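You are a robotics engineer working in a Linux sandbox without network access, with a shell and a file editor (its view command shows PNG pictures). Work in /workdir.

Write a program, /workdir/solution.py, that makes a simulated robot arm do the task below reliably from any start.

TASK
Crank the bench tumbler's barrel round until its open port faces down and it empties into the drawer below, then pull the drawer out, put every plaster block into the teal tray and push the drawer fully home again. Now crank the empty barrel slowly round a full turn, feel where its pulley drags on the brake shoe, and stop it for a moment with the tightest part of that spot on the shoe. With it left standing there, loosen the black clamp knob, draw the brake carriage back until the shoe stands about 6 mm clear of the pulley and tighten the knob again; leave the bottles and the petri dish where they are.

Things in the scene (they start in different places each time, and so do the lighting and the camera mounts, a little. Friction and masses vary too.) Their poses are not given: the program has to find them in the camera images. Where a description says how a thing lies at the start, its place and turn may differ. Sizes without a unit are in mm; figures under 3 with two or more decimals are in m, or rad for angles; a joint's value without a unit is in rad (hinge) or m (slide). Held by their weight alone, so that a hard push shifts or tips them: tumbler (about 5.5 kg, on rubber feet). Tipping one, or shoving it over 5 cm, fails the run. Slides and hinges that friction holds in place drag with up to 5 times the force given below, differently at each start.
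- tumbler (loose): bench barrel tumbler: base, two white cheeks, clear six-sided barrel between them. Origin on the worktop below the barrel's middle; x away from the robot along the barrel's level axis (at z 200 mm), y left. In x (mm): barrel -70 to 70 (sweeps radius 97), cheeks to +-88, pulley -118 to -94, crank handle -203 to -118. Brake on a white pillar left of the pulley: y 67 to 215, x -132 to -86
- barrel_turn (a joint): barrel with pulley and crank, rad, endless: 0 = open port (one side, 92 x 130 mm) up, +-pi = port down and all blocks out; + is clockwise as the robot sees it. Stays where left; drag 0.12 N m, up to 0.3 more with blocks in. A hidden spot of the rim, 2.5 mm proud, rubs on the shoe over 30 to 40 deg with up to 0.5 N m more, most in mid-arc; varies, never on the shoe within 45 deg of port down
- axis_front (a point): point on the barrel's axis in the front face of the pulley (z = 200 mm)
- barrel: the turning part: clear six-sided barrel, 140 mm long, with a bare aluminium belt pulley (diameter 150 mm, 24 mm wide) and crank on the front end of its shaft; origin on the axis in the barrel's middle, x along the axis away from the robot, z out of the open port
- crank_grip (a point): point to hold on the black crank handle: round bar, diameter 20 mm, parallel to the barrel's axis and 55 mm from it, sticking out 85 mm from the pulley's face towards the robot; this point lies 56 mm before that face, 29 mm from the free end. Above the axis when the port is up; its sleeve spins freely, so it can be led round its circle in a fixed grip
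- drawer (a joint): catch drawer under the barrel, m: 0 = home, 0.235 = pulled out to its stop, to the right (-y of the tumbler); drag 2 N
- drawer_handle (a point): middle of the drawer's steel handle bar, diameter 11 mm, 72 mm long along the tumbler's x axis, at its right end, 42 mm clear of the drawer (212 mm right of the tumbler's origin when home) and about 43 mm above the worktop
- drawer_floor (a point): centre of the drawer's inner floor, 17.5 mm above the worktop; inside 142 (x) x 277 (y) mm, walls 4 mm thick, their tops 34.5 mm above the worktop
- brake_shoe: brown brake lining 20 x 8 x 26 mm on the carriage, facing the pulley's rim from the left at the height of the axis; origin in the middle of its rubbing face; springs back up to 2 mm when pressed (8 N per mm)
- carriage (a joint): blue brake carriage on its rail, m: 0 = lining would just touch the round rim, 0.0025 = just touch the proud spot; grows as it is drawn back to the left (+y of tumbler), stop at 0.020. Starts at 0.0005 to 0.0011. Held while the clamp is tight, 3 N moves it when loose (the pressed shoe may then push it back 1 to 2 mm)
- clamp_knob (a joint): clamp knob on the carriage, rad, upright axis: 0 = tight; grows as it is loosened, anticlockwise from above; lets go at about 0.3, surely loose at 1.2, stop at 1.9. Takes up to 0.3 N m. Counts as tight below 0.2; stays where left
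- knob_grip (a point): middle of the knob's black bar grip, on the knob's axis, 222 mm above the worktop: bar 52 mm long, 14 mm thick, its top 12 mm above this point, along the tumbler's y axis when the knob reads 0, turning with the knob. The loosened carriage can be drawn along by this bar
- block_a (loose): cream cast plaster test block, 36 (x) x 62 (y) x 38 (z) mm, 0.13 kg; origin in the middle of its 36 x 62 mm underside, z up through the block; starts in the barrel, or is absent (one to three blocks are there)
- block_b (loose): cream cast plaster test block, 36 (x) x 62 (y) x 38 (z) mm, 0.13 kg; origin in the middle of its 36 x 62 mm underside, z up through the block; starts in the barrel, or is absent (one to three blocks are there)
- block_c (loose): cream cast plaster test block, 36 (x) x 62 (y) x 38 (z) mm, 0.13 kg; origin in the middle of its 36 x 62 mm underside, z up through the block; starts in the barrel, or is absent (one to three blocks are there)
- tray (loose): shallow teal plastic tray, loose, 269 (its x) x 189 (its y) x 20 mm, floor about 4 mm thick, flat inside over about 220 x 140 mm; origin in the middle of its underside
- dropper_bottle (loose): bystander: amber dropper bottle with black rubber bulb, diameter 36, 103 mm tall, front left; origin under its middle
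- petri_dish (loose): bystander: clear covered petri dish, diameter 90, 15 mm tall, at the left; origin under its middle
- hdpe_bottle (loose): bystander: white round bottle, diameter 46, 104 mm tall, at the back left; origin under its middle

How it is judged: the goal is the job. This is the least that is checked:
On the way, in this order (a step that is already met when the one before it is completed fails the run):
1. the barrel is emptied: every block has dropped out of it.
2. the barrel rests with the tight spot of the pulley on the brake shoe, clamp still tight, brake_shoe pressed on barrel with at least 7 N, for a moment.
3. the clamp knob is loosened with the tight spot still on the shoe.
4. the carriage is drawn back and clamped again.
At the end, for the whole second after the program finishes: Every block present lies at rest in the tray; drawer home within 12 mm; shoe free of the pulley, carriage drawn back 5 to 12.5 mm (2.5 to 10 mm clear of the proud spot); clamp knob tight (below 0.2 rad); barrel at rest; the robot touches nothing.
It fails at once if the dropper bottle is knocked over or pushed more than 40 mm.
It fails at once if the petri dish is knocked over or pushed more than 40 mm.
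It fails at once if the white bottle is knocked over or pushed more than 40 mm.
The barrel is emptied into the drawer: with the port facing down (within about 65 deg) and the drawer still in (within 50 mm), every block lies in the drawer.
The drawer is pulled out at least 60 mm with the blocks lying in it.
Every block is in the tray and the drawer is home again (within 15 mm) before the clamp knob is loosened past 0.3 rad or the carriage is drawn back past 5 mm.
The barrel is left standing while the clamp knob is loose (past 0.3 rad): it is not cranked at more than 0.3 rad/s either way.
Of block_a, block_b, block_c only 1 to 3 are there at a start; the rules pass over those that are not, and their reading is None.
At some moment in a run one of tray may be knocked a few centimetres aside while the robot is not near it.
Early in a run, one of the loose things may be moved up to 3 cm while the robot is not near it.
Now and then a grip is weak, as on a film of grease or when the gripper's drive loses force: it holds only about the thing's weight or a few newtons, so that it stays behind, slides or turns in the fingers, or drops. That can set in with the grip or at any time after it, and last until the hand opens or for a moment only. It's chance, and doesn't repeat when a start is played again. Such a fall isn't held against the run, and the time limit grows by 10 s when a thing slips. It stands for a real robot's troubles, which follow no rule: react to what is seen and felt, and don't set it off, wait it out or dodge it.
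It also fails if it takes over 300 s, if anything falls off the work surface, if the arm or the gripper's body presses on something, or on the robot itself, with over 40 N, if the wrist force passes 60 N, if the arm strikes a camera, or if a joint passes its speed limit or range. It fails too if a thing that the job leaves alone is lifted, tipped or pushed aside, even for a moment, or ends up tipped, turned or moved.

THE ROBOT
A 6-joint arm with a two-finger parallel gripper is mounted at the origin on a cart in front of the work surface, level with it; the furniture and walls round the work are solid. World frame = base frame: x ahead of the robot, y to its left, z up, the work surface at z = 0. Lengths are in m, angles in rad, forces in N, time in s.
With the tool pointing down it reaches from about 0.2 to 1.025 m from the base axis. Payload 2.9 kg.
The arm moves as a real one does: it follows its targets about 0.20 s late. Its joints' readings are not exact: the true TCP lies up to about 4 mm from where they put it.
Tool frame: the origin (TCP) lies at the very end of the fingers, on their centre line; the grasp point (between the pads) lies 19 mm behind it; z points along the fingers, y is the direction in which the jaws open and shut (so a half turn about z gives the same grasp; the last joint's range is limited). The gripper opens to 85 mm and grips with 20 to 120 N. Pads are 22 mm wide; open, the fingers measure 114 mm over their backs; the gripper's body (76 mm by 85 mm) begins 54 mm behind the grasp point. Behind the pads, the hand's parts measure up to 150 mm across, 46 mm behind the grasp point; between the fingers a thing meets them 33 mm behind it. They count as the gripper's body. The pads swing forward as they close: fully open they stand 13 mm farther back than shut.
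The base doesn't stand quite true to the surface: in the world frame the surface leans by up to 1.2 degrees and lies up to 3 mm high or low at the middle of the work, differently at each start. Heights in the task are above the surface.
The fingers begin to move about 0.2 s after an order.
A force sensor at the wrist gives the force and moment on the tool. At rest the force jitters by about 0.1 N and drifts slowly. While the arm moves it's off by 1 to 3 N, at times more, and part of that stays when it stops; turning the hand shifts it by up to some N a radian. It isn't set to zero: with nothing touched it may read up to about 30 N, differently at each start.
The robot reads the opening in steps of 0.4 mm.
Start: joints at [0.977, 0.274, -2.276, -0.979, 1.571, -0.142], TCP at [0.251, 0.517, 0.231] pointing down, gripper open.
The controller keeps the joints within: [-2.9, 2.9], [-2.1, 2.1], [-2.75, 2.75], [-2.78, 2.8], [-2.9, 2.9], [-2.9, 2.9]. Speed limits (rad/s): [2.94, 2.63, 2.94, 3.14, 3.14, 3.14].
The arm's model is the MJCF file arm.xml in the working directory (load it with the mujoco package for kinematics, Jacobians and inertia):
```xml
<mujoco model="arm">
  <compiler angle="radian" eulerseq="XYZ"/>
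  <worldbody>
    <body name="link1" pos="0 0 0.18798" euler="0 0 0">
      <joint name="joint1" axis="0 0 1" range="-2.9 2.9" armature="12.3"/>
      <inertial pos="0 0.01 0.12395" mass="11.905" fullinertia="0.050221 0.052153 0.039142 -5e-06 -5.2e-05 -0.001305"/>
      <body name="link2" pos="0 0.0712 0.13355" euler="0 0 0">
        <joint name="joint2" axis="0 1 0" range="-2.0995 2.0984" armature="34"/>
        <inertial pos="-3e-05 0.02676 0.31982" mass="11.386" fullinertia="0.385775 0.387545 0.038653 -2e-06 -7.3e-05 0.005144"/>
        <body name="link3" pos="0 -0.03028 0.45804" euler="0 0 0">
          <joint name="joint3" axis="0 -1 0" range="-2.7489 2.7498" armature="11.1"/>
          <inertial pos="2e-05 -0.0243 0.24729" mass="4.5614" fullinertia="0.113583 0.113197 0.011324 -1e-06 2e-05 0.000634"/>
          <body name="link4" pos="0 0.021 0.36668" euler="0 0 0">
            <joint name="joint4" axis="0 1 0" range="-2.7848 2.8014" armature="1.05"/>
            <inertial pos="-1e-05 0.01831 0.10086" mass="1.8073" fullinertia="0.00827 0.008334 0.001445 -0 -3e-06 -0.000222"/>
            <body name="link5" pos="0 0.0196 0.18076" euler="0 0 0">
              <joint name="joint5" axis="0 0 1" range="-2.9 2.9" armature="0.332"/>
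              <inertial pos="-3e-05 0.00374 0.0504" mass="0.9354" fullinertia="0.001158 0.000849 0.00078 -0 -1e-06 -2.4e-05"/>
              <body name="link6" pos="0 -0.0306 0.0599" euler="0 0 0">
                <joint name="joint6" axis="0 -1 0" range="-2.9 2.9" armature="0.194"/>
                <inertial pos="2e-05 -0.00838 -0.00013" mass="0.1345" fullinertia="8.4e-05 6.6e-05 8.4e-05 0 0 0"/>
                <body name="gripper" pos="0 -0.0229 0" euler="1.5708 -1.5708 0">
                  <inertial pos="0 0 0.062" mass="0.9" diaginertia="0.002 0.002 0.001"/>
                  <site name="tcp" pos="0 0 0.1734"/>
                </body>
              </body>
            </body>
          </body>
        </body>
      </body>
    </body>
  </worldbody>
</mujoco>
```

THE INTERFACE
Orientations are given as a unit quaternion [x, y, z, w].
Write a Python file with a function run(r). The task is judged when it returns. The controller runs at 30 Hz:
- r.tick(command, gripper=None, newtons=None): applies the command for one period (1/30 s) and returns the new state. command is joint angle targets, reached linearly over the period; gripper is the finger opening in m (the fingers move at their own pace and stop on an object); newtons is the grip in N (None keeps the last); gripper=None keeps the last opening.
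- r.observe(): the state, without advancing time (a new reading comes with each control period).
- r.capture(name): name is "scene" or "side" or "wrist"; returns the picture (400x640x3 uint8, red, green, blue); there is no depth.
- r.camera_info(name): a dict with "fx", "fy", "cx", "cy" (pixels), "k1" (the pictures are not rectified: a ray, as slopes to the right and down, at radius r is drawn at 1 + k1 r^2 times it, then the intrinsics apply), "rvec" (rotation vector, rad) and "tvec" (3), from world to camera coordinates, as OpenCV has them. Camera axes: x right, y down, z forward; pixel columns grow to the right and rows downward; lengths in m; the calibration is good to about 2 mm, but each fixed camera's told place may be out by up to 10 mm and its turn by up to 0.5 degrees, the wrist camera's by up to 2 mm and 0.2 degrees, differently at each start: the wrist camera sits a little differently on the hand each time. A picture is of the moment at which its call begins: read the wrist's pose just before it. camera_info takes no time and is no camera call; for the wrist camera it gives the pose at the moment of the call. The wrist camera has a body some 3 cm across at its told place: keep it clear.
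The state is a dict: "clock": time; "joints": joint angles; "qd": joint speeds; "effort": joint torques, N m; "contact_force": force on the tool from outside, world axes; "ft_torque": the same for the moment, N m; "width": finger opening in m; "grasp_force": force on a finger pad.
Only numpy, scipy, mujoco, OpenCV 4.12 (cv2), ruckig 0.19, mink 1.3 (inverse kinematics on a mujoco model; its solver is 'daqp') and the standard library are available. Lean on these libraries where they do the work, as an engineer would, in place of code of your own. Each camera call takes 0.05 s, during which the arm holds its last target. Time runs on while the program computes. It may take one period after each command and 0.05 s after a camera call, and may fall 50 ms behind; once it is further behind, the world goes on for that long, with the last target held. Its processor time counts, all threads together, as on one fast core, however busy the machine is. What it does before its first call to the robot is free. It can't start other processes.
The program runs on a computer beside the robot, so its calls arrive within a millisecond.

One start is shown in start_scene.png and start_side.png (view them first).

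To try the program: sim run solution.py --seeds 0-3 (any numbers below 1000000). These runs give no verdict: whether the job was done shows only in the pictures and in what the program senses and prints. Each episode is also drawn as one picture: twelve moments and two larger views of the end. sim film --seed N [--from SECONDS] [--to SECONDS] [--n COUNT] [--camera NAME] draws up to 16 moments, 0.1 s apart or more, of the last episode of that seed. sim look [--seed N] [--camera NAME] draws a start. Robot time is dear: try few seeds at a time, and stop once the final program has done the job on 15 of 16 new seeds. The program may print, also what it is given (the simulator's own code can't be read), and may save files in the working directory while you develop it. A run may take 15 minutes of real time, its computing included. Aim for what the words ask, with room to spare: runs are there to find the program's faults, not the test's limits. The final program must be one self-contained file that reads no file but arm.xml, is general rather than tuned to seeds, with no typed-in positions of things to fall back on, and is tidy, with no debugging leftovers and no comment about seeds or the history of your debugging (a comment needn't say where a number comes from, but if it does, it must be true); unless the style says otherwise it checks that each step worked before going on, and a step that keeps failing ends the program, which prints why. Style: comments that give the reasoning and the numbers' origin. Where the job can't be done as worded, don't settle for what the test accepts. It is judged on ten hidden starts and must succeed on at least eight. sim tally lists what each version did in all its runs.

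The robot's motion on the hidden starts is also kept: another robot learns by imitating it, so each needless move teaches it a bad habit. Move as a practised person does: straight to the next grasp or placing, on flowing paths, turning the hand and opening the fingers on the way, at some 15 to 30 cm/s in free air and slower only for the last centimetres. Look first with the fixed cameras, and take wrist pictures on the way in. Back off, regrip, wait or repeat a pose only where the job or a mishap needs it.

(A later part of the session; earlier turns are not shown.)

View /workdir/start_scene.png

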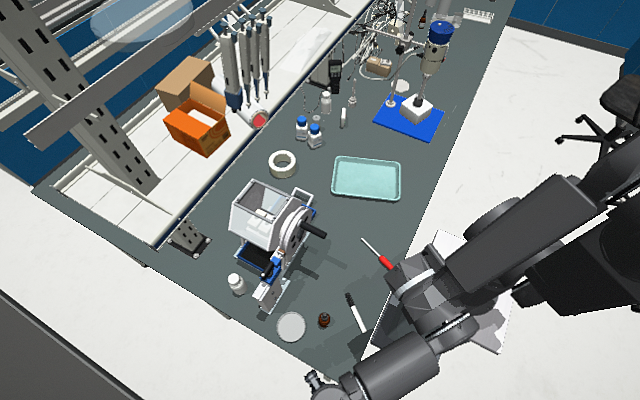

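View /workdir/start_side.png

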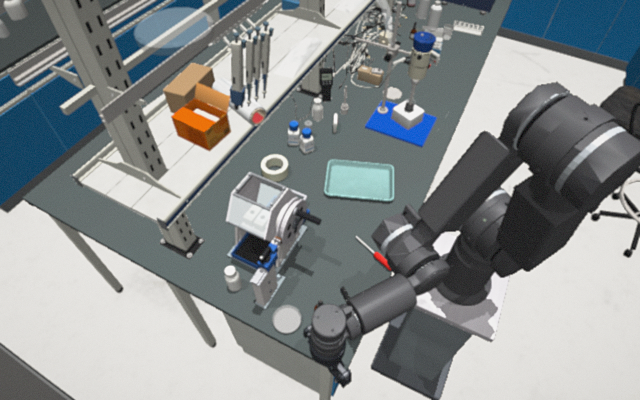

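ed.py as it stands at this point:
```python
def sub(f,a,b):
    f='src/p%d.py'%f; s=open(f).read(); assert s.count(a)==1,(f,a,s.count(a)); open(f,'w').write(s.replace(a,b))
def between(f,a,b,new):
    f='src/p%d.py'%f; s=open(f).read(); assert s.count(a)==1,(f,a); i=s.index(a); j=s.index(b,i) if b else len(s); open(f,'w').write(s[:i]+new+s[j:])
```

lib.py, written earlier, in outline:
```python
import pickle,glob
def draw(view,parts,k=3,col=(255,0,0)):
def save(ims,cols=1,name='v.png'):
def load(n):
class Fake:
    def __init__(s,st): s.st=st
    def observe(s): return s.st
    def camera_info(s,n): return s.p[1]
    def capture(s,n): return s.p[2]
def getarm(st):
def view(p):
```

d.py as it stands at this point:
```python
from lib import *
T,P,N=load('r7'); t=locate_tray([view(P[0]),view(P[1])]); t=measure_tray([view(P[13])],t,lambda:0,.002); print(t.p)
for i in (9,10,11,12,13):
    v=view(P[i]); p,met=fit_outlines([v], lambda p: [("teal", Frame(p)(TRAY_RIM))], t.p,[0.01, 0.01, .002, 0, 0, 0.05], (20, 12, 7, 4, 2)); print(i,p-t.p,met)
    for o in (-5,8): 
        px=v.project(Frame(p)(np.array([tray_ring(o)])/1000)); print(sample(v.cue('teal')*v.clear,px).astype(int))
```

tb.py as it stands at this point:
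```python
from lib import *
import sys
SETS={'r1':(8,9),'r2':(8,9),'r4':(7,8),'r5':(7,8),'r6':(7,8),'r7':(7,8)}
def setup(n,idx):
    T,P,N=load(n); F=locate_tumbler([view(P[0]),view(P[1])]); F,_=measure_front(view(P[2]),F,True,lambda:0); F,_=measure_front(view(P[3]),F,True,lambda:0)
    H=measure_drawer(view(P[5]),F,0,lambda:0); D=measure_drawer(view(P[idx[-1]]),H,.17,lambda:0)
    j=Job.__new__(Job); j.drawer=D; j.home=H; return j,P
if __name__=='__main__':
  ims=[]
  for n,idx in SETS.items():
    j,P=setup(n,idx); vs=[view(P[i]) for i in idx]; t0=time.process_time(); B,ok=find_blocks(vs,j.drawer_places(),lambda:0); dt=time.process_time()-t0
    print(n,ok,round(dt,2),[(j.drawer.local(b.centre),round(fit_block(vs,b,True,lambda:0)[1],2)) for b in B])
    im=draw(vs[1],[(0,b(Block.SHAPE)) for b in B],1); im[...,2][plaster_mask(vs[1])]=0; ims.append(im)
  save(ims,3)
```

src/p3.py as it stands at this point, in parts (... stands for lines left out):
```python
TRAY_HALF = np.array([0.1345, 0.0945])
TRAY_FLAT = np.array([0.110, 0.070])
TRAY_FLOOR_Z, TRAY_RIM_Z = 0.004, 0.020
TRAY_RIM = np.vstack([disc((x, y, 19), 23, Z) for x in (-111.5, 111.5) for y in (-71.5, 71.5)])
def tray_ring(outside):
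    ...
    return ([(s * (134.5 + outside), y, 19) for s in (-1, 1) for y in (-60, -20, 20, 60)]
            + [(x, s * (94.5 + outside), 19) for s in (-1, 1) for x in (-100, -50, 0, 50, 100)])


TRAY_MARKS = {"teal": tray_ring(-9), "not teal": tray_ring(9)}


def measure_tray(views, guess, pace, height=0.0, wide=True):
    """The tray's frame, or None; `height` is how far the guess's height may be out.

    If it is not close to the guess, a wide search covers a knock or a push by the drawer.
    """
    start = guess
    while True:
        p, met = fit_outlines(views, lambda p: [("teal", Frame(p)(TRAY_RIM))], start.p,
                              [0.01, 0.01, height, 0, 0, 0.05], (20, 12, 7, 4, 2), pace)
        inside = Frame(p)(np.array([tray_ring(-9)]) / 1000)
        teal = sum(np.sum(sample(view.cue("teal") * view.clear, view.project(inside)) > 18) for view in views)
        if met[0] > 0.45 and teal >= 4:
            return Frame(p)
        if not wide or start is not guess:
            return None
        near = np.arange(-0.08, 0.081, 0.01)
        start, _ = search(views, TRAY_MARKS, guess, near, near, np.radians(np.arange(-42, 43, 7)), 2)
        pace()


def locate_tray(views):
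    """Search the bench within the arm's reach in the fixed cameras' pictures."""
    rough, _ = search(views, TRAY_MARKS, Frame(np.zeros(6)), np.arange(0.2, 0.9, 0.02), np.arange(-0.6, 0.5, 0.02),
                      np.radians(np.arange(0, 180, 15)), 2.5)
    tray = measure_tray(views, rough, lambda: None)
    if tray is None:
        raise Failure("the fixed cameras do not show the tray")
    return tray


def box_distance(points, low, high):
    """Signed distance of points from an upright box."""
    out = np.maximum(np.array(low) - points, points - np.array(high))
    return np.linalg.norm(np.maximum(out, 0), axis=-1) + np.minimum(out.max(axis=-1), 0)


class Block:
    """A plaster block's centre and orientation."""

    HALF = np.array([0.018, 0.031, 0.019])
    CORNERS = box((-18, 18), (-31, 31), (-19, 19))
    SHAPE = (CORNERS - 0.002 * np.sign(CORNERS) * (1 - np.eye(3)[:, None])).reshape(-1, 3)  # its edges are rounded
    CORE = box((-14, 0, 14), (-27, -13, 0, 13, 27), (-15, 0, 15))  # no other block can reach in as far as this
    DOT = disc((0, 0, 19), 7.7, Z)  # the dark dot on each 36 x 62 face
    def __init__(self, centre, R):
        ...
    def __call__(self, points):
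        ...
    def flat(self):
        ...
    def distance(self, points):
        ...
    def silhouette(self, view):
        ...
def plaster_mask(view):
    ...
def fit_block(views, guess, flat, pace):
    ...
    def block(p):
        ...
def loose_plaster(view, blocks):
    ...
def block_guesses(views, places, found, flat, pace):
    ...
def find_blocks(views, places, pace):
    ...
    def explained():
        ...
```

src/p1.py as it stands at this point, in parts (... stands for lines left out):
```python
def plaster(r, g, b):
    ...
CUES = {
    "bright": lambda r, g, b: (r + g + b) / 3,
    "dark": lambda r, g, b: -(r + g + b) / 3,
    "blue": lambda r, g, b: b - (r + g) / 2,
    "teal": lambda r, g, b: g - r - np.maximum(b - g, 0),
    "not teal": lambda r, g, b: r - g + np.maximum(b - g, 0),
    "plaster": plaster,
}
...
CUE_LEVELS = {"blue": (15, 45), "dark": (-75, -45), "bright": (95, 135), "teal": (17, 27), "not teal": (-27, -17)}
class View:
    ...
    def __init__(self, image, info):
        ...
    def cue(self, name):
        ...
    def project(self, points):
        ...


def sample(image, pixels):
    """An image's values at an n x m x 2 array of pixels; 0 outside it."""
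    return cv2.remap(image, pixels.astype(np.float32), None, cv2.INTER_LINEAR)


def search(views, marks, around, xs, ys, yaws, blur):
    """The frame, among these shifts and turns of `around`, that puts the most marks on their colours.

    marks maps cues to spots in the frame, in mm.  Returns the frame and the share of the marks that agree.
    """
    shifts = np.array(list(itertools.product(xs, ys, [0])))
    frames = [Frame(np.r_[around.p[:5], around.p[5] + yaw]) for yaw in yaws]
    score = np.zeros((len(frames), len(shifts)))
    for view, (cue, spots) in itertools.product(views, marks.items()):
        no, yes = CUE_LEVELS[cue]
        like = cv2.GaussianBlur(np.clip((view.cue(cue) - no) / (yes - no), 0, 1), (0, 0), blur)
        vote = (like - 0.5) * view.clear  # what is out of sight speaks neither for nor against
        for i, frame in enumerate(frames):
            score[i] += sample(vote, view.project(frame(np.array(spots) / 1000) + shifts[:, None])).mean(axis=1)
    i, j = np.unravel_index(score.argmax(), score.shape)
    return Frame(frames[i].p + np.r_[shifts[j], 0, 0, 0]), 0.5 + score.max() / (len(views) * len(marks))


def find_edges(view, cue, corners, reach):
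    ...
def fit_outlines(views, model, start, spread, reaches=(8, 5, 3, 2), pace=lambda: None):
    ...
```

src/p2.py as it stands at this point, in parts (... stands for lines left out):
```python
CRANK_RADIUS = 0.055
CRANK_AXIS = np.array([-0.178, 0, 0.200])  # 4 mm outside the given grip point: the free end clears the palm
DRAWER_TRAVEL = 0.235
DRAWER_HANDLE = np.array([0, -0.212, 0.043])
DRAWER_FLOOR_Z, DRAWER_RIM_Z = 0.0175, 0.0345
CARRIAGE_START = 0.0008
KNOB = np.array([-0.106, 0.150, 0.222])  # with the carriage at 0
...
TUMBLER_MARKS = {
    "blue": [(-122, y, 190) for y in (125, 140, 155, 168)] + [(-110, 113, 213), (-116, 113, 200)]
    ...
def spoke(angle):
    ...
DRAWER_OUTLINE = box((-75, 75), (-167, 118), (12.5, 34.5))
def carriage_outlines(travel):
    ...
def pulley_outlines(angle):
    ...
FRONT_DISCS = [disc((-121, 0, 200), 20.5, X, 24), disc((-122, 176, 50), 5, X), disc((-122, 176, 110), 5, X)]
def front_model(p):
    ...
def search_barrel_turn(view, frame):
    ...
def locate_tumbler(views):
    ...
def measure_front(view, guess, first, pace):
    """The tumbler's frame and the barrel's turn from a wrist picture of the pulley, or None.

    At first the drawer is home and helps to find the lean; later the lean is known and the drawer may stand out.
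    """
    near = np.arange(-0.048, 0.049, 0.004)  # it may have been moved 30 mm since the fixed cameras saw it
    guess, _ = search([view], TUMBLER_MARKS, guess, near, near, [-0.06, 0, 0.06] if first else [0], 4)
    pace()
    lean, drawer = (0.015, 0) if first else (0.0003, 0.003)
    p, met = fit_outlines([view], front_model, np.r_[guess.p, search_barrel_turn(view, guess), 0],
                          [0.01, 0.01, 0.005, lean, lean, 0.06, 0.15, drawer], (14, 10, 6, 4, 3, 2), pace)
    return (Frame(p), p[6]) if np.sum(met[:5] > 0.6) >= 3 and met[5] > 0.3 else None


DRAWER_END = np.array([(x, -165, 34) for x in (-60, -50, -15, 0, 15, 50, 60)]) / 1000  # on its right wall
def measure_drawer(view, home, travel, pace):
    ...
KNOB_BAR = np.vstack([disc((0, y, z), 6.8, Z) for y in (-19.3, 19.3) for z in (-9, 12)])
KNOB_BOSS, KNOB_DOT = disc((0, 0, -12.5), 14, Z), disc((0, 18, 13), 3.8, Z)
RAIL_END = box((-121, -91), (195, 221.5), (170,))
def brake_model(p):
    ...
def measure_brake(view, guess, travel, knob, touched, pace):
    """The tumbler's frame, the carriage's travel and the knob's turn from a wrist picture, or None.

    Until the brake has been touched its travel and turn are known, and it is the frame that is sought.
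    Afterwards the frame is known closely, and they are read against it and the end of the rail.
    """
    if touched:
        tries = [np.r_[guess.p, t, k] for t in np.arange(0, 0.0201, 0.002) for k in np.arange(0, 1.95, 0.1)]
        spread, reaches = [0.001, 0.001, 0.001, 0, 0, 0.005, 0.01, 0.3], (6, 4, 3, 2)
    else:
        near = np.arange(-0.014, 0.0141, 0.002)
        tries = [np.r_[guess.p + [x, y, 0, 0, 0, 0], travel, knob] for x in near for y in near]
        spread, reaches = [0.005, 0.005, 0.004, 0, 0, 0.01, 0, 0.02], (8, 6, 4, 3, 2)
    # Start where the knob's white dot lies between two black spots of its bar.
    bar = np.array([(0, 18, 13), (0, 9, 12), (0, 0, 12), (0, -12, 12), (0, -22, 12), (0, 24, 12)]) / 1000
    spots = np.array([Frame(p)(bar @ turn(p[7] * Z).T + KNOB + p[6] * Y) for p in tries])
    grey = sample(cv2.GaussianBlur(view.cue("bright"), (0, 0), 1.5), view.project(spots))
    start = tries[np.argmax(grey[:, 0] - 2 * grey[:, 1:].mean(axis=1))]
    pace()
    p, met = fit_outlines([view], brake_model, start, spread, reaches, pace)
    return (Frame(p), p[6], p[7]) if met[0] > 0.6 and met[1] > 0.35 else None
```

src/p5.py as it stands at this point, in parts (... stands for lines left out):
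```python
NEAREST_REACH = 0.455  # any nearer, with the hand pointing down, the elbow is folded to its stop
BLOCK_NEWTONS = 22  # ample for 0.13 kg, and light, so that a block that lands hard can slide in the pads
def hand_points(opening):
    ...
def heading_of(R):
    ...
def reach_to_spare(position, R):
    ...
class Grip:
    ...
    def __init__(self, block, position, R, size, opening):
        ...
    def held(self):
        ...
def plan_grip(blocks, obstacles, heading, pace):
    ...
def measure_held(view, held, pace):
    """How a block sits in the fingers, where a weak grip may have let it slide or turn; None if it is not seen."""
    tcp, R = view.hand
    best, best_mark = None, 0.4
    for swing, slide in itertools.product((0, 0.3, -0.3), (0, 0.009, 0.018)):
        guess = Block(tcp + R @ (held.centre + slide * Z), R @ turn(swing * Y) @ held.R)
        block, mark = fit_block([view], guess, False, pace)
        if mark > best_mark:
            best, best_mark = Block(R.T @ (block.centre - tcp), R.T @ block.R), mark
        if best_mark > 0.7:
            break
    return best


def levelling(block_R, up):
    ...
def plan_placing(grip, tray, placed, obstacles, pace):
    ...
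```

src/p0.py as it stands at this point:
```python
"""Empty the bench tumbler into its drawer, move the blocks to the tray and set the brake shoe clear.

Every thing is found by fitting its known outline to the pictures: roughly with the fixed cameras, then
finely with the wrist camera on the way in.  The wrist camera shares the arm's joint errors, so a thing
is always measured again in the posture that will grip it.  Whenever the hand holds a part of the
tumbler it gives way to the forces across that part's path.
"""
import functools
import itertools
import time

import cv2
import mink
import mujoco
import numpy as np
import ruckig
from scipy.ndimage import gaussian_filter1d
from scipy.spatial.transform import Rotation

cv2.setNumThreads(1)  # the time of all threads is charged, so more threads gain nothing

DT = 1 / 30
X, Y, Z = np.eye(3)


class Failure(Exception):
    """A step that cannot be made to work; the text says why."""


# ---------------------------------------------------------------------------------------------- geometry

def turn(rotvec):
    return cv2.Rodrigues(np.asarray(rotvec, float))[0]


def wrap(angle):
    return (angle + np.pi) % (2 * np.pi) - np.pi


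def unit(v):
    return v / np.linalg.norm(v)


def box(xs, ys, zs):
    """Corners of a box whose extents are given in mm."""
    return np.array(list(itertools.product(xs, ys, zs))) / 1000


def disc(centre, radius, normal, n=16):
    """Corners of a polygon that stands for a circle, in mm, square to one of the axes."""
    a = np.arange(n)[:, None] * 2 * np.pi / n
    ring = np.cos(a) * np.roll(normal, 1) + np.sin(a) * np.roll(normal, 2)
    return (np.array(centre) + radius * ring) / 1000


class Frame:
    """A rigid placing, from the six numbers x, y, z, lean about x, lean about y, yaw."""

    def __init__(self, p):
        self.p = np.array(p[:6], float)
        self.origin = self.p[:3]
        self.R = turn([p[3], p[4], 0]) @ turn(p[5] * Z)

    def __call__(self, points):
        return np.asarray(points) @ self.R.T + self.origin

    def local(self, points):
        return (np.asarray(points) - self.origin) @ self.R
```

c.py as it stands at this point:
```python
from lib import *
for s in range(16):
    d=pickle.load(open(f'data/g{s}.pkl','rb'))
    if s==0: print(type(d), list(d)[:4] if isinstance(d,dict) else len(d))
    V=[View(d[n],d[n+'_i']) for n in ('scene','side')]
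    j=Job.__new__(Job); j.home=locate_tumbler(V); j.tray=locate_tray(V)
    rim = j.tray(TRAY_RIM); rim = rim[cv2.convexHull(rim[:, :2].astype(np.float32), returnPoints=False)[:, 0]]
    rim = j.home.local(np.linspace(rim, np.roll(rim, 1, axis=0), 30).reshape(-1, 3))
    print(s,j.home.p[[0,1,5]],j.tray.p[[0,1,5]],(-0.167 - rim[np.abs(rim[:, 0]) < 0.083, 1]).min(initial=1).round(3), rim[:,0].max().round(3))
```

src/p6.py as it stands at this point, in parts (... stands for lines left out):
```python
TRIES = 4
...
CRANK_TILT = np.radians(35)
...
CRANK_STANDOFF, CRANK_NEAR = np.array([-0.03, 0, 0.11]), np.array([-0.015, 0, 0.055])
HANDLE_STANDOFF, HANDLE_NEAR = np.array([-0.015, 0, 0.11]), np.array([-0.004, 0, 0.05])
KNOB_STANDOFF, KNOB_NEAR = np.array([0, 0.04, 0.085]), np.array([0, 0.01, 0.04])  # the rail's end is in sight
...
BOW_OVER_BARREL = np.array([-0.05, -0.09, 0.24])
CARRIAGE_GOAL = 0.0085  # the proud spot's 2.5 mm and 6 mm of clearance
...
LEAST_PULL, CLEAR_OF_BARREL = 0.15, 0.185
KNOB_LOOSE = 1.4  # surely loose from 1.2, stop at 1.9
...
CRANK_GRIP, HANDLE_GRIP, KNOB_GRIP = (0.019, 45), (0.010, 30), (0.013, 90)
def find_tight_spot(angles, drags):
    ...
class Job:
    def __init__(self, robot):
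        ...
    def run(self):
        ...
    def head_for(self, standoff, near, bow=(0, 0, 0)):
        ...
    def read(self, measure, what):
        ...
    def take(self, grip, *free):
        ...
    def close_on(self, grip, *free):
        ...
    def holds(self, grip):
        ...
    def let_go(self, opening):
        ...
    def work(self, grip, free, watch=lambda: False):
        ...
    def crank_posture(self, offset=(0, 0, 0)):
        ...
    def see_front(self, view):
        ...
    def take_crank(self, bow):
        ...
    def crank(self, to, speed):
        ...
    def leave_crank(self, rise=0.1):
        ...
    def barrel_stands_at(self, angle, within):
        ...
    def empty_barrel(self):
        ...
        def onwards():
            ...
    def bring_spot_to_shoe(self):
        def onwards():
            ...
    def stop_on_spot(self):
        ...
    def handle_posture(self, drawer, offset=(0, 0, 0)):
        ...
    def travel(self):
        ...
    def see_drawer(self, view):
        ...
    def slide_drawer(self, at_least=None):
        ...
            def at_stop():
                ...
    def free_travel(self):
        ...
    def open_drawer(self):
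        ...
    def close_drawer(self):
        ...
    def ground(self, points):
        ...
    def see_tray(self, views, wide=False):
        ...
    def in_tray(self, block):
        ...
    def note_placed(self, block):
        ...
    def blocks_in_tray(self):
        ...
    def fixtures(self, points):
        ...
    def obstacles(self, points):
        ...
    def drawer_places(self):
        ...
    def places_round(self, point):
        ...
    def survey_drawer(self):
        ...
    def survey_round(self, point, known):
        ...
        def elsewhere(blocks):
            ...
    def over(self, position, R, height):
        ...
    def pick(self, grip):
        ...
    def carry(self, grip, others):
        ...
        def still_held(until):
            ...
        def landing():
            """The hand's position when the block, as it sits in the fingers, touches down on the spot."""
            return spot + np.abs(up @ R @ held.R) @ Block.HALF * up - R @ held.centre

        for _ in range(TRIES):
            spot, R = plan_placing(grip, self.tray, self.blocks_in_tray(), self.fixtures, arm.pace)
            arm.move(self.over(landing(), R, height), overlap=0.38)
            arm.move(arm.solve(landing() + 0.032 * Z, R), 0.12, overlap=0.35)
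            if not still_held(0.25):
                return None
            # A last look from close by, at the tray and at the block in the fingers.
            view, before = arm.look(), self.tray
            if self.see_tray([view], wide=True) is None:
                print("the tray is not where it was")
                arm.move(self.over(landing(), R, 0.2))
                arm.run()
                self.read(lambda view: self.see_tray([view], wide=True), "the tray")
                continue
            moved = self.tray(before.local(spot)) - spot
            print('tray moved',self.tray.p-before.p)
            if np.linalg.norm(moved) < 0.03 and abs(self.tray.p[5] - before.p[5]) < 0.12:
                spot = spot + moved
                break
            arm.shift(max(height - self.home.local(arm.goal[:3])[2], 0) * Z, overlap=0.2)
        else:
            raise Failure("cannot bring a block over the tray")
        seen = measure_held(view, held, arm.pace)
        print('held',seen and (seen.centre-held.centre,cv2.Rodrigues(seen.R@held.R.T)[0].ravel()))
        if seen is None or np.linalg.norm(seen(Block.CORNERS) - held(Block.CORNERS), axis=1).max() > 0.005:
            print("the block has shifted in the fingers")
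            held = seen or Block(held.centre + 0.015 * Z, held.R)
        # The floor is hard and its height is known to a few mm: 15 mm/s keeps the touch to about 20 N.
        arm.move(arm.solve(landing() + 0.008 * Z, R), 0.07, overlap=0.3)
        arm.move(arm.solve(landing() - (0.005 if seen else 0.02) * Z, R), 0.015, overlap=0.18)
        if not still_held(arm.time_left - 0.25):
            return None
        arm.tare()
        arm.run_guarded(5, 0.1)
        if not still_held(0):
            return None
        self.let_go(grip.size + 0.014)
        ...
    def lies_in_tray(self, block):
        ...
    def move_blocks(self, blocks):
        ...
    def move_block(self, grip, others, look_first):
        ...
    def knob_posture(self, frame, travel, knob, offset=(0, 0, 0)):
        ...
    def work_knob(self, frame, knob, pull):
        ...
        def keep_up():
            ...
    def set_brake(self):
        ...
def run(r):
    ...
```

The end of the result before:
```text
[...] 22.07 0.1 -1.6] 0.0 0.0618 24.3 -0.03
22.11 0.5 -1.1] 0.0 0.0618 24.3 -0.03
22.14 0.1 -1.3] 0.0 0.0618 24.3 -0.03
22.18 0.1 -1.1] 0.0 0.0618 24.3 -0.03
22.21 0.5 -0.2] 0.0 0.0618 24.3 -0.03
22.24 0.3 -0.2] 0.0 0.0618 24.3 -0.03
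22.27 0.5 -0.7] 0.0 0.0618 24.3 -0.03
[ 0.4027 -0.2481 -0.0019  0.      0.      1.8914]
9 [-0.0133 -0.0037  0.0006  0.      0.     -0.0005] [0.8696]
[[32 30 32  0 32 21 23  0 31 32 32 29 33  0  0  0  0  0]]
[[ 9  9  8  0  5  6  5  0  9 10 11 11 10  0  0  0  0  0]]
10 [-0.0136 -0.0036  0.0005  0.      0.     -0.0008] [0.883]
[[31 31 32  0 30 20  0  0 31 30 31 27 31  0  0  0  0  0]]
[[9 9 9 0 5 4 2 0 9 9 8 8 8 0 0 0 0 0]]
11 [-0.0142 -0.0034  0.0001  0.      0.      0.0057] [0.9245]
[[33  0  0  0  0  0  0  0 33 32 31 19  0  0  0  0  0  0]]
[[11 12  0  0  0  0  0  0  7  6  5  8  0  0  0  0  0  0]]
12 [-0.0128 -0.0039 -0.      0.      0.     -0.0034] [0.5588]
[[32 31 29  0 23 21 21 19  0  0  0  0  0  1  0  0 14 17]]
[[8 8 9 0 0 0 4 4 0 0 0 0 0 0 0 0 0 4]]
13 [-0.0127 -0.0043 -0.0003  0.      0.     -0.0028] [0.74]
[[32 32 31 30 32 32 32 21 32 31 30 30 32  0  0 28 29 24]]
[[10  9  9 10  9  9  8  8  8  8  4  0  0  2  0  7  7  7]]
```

```bash
cd /workdir && python3 - <<'E'
from ed import *
between(3,'def measure_tray(','def locate_tray(','''def measure_tray(views, guess, pace, height=0.0, wide=True):
    """The tray's frame, or None; `height` is how far the guess's height may be out.

    Unless its whole outline is met close to the guess, a wide search covers a knock or a push by the drawer.
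    """
    def fit(start):
        p, met = fit_outlines(views, lambda p: [("teal", Frame(p)(TRAY_RIM))], start.p,
                              [0.01, 0.01, height, 0, 0, 0.05], (20, 14, 9, 6, 4, 2), pace)
        inside = Frame(p)(np.array([tray_ring(-9)]) / 1000)
        teal = sum(np.sum(sample(view.cue("teal") * view.clear, view.project(inside)) > 18) for view in views)
        return met[0] * (teal >= 4), Frame(p)

    fits = [fit(guess)]
    if wide and fits[0][0] < 0.8:
        near = np.arange(-0.08, 0.081, 0.008)
        fits.append(fit(search(views, TRAY_MARKS, guess, near, near, np.radians(np.arange(-42, 43, 7)), 2, pace)[0]))
    met, tray = max(fits, key=lambda result: result[0])
    return tray if met > (0.4 if wide else 0.7) else None


''')
sub(1,'def search(views, marks, around, xs, ys, yaws, blur):','def search(views, marks, around, xs, ys, yaws, blur, pace=lambda: None):')
sub(1,'''.mean(axis=1)
    i, j''','''.mean(axis=1)
            pace()
    i, j''')
sub(2,'''[-0.06, 0, 0.06] if first else [0], 4)
    pace()
''','''[-0.06, 0, 0.06] if first else [0], 4, pace)
''')
sub(5,'''    tcp, R = view.hand
''','''    tcp, R = view.hand
    view = copy.copy(view)  # the block's ends lie within the margin that is masked round the fingers
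    view.clear, view.cues = np.ones_like(view.clear), {}
''')
sub(0,'import functools','import copy\nimport functools')
E
cat > d.py <<'E'
from lib import *
for n,i,zc in (('r1',12,20.3),('r2',12,0),('r4',9,17.7),('r7',9,10.3),('r7',12,7.7),('r7',13,7.7)):
    T,P,N=load(n); v=view(P[i]); t0=time.process_time(); h=measure_held(v,Block(np.array([0,0,-.012]),np.diag([1.,-1,-1])),lambda:0)
    b,m=fit_block([View(P[i][2],P[i][1])],Block(v.hand[0]+v.hand[1]@h.centre,v.hand[1]@h.R),False,lambda:0)
    t=locate_tray([view(P[0]),view(P[1])]); t1=time.process_time(); t2=measure_tray([v],t,lambda:0,.002)
    print(n,h.centre,h.R[2],round(m,2),'floor from contact',round(zc-h.centre[2]*1000-23,1),t2 and t2.p,round(t1-t0,2),round(time.process_time()-t1,2))
for s in range(16):
    d=pickle.load(open(f'data/g{s}.pkl','rb')); print(locate_tray([View(d[n],d[n+'_i']) for n in ('scene','side')]).p[[0,1,5]],end='')
E
python3 d.py
```

```text
r1 [-0.0033  0.     -0.003 ] [ 0.0188  0.0026 -0.9998] 0.98 floor from contact 0.3 [ 0.4563 -0.2404  0.0001  0.      0.      2.8699] 0.31 0.08
r2 [-0.0023  0.0012 -0.0082] [ 0.0144 -0.0188 -0.9997] 0.99 floor from contact -14.8 None 0.39 0.06
r4 [-0.0024  0.0016 -0.0071] [ 0.0453  0.0193 -0.9988] 0.94 floor from contact 1.8 [ 0.4998 -0.3106  0.      0.      0.      1.991 ] 0.25 0.06
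r7 [-0.0026  0.0007 -0.0073] [ 0.0205  0.0054 -0.9998] 0.91 floor from contact -5.4 [ 0.3894 -0.2518 -0.0012  0.      0.      1.8911] 0.4 0.05
r7 [-0.002   0.0011 -0.0097] [ 0.0164  0.0335 -0.9993] 0.95 floor from contact -5.6 [ 0.3899 -0.2519 -0.0018  0.      0.      1.8879] 0.36 0.07
r7 [-0.0017  0.001  -0.0102] [ 0.0171  0.0268 -0.9995] 0.82 floor from contact -5.1 [ 0.39   -0.2523 -0.0021  0.      0.      1.8884] 0.4 0.05
[ 0.4545 -0.2918  2.9723][ 0.4646 -0.2282  2.9482][ 0.3827 -0.2972  0.0153][ 0.3669 -0.2574  1.6193][ 0.4781 -0.3031  2.017 ][ 0.4226 -0.235   2.9197][ 0.4248 -0.2981 -0.0156][ 0.4155 -0.257   1.8771][ 0.4105 -0.2997  2.664 ][ 0.3928 -0.1719  1.0112][ 0.3841 -0.2931  1.2272][ 0.4626 -0.2652  2.0527][ 0.3933 -0.2437  2.5109][ 0.4159 -0.275   0.5638][ 0.384  -0.3046  1.3931][ 0.3576 -0.1992  0.027 ]
```

```bash
cd /workdir && cat > d.py <<'E'
from lib import *
L=[(view(load(n)[1][i]),zc) for n,i,zc in (('r1',12,20.3),('r2',12,0),('r4',9,17.7),('r7',9,10.3),('r7',12,7.7))]
for ch,sh,dot in ((2,0,7.7),(3,0,7.7),(3,0,8),(4,0,8),(2,.5,8),(3,.3,8)):
    C=Block.CORNERS-np.sign(Block.CORNERS)*sh/1000
    Block.SHAPE=(C - ch/1000 * np.sign(C) * (1 - np.eye(3)[:, None])).reshape(-1, 3); Block.DOT=disc((0,0,19),dot,Z); o=[]
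    for v,zc in L:
        h=measure_held(v,Block(np.array([0,0,-.012]),np.diag([1.,-1,-1])),lambda:0); w=copy.copy(v); w.clear=np.ones_like(w.clear); w.cues={}
        b,m=fit_block([w],Block(v.hand[0]+v.hand[1]@h.centre,v.hand[1]@h.R),False,lambda:0); o.append(np.r_[h.centre[[0,2]]*1000,m].round(2).tolist())
    print(ch,sh,dot,o)
d=pickle.load(open(f'data/g11.pkl','rb')); V=[View(d[n],d[n+'_i']) for n in ('scene','side')]; t=locate_tray(V)
save([draw(v,[(0,t(TRAY_RIM))],3)[300:900,700:1500] for v in V],2)
E
python3 d.py
```

View /workdir/v.png

```text
2 0 7.7 [[-3.32, -3.0, 0.98], [-2.32, -8.17, 0.99], [-2.36, -7.07, 0.94], [-2.63, -7.35, 0.91], [-2.0, -9.71, 0.95]]
3 0 7.7 [[-2.49, -4.91, 1.17], [-1.42, -10.16, 1.16], [-1.48, -9.03, 1.08], [-1.73, -9.22, 1.12], [-0.84, -12.1, 1.11]]
3 0 8 [[-2.6, -4.74, 1.28], [-1.64, -9.8, 1.2], [-1.64, -8.8, 1.2], [-1.84, -9.12, 1.18], [-1.07, -11.7, 1.14]]
4 0 8 [[-1.81, -5.94, 1.2], [-0.97, -10.67, 1.02], [-0.69, -10.44, 1.01], [-0.49, -11.66, 1.0], [-0.07, -13.4, 0.93]]
2 0.5 8 [[-1.81, -5.98, 1.31], [-0.87, -10.99, 1.21], [-0.85, -10.01, 1.19], [-1.06, -10.31, 1.08], [-0.36, -12.76, 1.21]]
3 0.3 8 [[-1.34, -7.0, 1.18], [-0.65, -11.41, 1.0], [-0.74, -10.24, 1.18], [-0.77, -10.96, 1.14], [-0.24, -12.95, 1.08]]
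```

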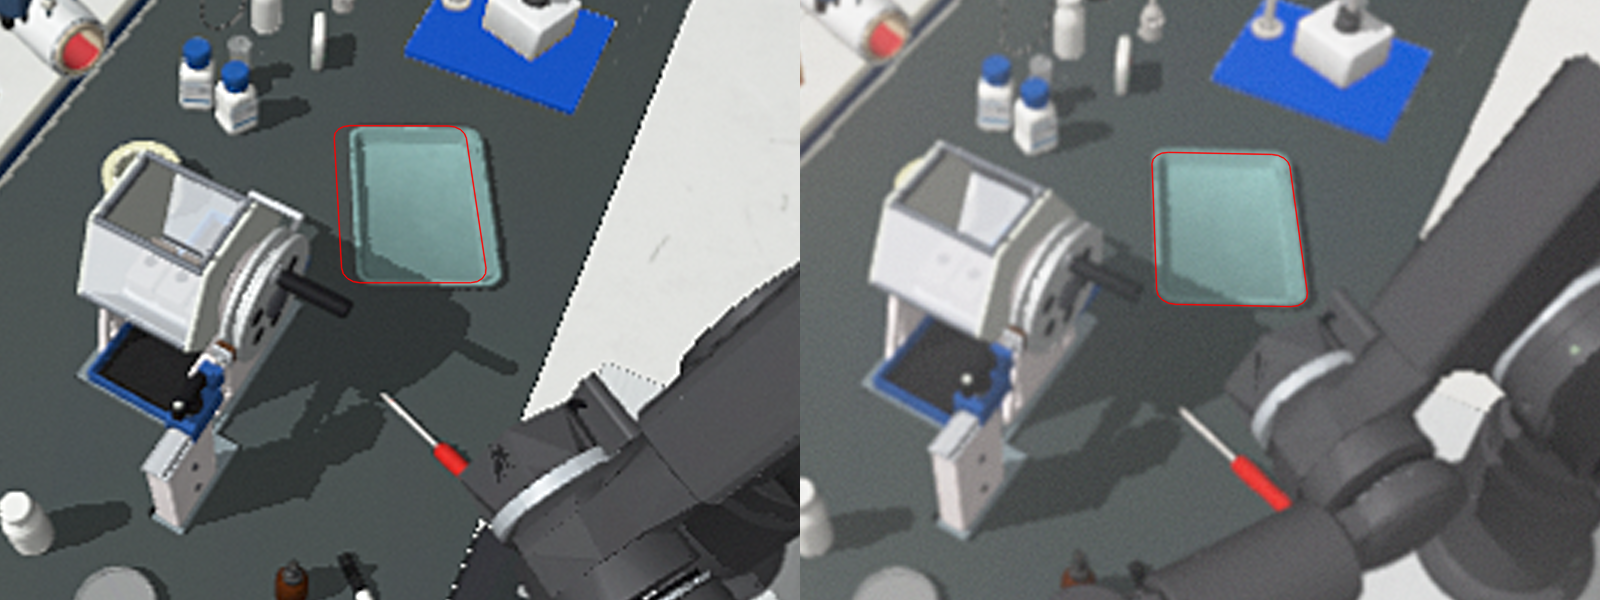

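```bash
cd /workdir && python3 - <<'E'
from ed import *
between(3,'''    tray = measure_tray(views, rough''','def box_distance','''    # Each camera has its own error of a centimetre or so, which a joint fit would not average.
    seen = [tray.p for tray in (measure_tray([view], rough, lambda: None) for view in views) if tray]
    if not seen:
        raise Failure("the fixed cameras do not show the tray")
    return Frame(np.mean(seen, axis=0))


''')
between(3,'    SHAPE = (CORNERS','    CORE =','''    # Its rounded edges make its outline in the pictures that of a box 1 mm smaller, with 2 mm chamfers.
    SHAPE = (CORNERS - np.sign(CORNERS) * (0.0025 - 0.002 * np.eye(3)[:, None])).reshape(-1, 3)
''')
sub(3,'disc((0, 0, 19), 7.7, Z)','disc((0, 0, 19), 8, Z)')
between(6,'''        if seen is None or np.linalg.norm(seen(Block.CORNERS)''','''        if not still_held(arm.time_left''','''        lowest = landing()[2] - 0.005
        held = seen or Block(held.centre + 0.015 * Z, held.R)
        if np.linalg.norm(held(Block.CORNERS) - grip.held(Block.CORNERS), axis=1).max() > 0.007:
            print("the block has shifted in the fingers")
        # The floor is hard and its height is known to a few mm: 15 mm/s keeps the touch under 30 N.
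        arm.move(arm.solve(landing() + 0.007 * Z, R), 0.07, overlap=0.3)
        arm.move(arm.solve(np.r_[landing()[:2], min(lowest, landing()[2] - 0.005)], R), 0.015, overlap=0.18)
''')
sub(6,'''            view, before = arm.look(), self.tray
''','''            view, before = arm.look(), self.tray
            seen = measure_held(view, held, arm.pace)
            if seen is not None:
                view.clear[Block(view.hand[0] + view.hand[1] @ seen.centre, view.hand[1] @ seen.R).silhouette(view)] = 0
''')
sub(6,'''        seen = measure_held(view, held, arm.pace)
        print('held\'''','''        print('held\'''')
sub(5,'''        if best_mark > 0.7:
            break
    return best


def levelling''','''        if best_mark > 0.9:
            break
    return best


def levelling''')
E
python3 tb.py
cat > syn.py <<'E'
from tb import *
from multiprocessing import Pool
j,P=setup('r4',(7,8)); D=j.drawer
def clean(i):
    v=view(P[i]); im=P[i][2].copy(); m=cv2.dilate(Block(D([.0393,-.083,.036]),D.R).silhouette(v).astype(np.uint8),np.ones((15,15))); im[m>0]=(70,68,70); return im
BG=[clean(7),clean(8)]
def render(k,blocks,rng):
    v=view(P[7+k]); im=cv2.resize(BG[k],None,fx=3,fy=3); eye=-v.R.T@v.t; zb=np.full(im.shape[:2],9.)
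    yy,xx=np.mgrid[:1200,:1920]; s=(np.stack([xx+.5,yy+.5],-1)/3-.5-v.centre)/v.focal; s0=s.copy()
    for _ in range(4): s=s0/(1+v.k1*(s*s).sum(-1,keepdims=True))
    ray=np.concatenate([s,np.ones_like(s[...,:1])],-1)@v.R
    for b in blocks:
        c=v.project(b(Block.CORNERS))*3; x0,y0=np.maximum(c.min(0)-9,0).astype(int); x1,y1=(c.max(0)+9).astype(int); sl=np.s_[y0:y1,x0:x1]
        d=ray[sl]@b.R; o=(eye-b.centre)@b.R; H=Block.HALF-.0008; t0=(-np.sign(d)*H-o)/d; t1=(np.sign(d)*H-o)/d; t=t0.max(-1); hit=(t<t1.min(-1))&(t<zb[sl]); f=t0.argmax(-1); p=o+d*t[...,None]
        w=b(p); l=D.local(w); 
        sh=.62+.38*np.abs(b.R[2])[f]; sh=np.where((f==2)&(np.hypot(p[...,0],p[...,1])<.008),sh*.55,sh)
        im[sl][hit]=(sh[hit,None]*[235,232,220]); zb[sl][hit]=t[hit]
    v.image=np.where(v.clear[...,None]>0,cv2.resize(im,(640,400),interpolation=cv2.INTER_AREA),BG[k]); v.cues={}; return v
def scene(seed):
    rng=np.random.default_rng(seed); n=rng.integers(2,4); xs=rng.permutation([-.042,0,.042])[:n]; g=''.join(f'<body pos="{x+rng.normal(0,.008)} {-.05+rng.normal(0,.025)} {.07+.075*i}" euler="{rng.uniform(0,360)} {rng.normal(0,25)} {rng.normal(0,25)}"><freejoint/><geom type="box" size=".018 .031 .019" friction=".7"/></body>' for i,x in enumerate(xs*rng.choice([1,.4])))
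    m=mujoco.MjModel.from_xml_string(f'<mujoco><worldbody><geom type="plane" size="1 1 1" pos="0 0 .0175"/>'+''.join(f'<geom type="box" size=".002 .2 .0345" pos="{s*.073} 0 0"/>' for s in(-1,1))+'<geom type="box" size=".1 .002 .0345" pos="0 -.165 0"/>'+g+'</worldbody></mujoco>'); d=mujoco.MjData(m)
    for _ in range(900): mujoco.mj_step(m,d); d.qvel*=.985
    return [Block(D(d.xpos[i]),D.R@d.xmat[i].reshape(3,3)) for i in range(1,n+1)],rng
def one(seed):
    B,rng=scene(seed); vs=[render(k,B,rng) for k in (0,1)]; t0=time.process_time(); F,ok=find_blocks(vs,j.drawer_places(),lambda:0); dt=time.process_time()-t0
    err=[round(1000*min([np.abs(b.distance(f(Block.CORNERS))).max() for f in F],default=9)) for b in B]
    j.tray=Frame([0,-1,0,0,0,0]); j.placed=[]
    try: g=plan_grip(F,j.obstacles,0,lambda:0); pts=hand_points(g.opening)@g.R.T+g.position; gr=(round(g.room*1000),round(min(b.distance(pts).min() for b in B)*1000),round(np.degrees(np.arccos(-g.R[2,2]))))
    except Failure as e: gr=str(e)
    print(seed,len(B),len(F),ok,err,[int(b.flat) for b in B],round(dt,2),gr,flush=True)
    return draw(vs[1],[(0,b(Block.SHAPE)) for b in F],1)[20:300,120:520]
if __name__=='__main__': save(Pool(4).map(one,range(30)),5)
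E
python3 syn.py | sort -n
```

View /workdir/v.png

```text
r1 True 0.09 [(array([ 0.0008, -0.0465,  0.036 ]), np.float64(1.19))]
r2 True 0.09 [(array([ 0.0405, -0.063 ,  0.0376]), np.float64(1.02))]
r4 True 0.08 [(array([ 0.0396, -0.0835,  0.0365]), np.float64(0.96))]
r5 True 0.42 [(array([ 0.0005, -0.0442,  0.0356]), np.float64(0.98)), (array([ 0.0415, -0.049 ,  0.0363]), np.float64(1.09)), (array([-0.0473, -0.0477,  0.0379]), np.float64(0.55))]
r6 True 0.13 [(array([ 0.0432, -0.0455,  0.0373]), np.float64(1.09)), (array([ 0.0018, -0.0458,  0.0365]), np.float64(1.09))]
r7 True 0.17 [(array([ 0.0001, -0.0444,  0.0363]), np.float64(1.1)), (array([-0.0405, -0.068 ,  0.0364]), np.float64(0.94))]
0 3 3 True [1, 5, 1] [1, 0, 1] 0.33 (9, 8, 3)
1 2 2 False [2, 2] [1, 1] 1.01 (9, 10, 0)
2 3 3 True [1, 6, 1] [1, 1, 1] 0.35 (6, 10, 0)
3 3 3 True [2, 1, 2] [1, 1, 1] 0.25 (9, 10, 0)
4 3 3 True [2, 1, 2] [1, 1, 1] 0.22 (9, 10, 0)
5 3 3 False [1, 2, 3] [1, 1, 0] 0.95 (9, 10, 0)
6 2 2 True [1, 4] [1, 1] 0.15 (9, 9, 0)
7 3 1 False [2, 60, 72] [1, 1, 1] 1.17 (9, 2, 0)
8 3 3 True [1, 1, 2] [1, 1, 1] 0.19 (9, 10, 0)
9 2 1 False [2, 78] [1, 0] 0.82 (9, 10, 0)
10 3 3 True [1, 2, 1] [1, 1, 1] 0.38 (9, 10, 0)
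11 2 2 True [1, 3] [1, 1] 0.14 (9, 10, 0)
12 3 3 True [1, 1, 2] [1, 1, 1] 0.18 (8, 10, 0)
13 3 3 True [1, 3, 5] [1, 0, 0] 0.47 (9, 10, 1)
14 2 2 True [1, 3] [1, 1] 0.15 (9, 8, 0)
15 3 3 True [1, 0, 2] [1, 1, 1] 0.46 (9, 9, 3)
16 3 3 False [2, 1, 2] [1, 1, 1] 0.97 (9, 10, 0)
17 3 3 True [2, 2, 1] [1, 1, 1] 0.2 (9, 10, 0)
18 3 3 True [4, 2, 1] [1, 1, 1] 0.76 (9, 10, 0)
19 3 3 False [2, 4, 1] [1, 1, 1] 1.27 (9, 7, 0)
20 3 3 True [1, 2, 1] [1, 0, 1] 0.37 (9, 10, 0)
21 2 2 True [1, 2] [1, 1] 0.14 (9, 10, 0)
22 3 3 True [1, 2, 3] [1, 1, 1] 0.66 (7, 7, 0)
23 2 2 True [1, 2] [1, 1] 0.13 (9, 10, 0)
24 2 2 True [1, 2] [1, 1] 0.22 (9, 10, 0)
25 3 3 True [1, 1, 2] [1, 1, 1] 0.24 (9, 10, 0)
26 3 3 False [2, 2, 2] [1, 1, 0] 1.33 (6, 9, 33)
27 2 2 True [2, 2] [1, 1] 0.16 (9, 8, 0)
28 3 3 True [2, 5, 1] [1, 0, 1] 0.83 (9, 8, 4)
29 3 3 True [1, 2, 1] [1, 1, 1] 0.19 (6, 10, 0)
```

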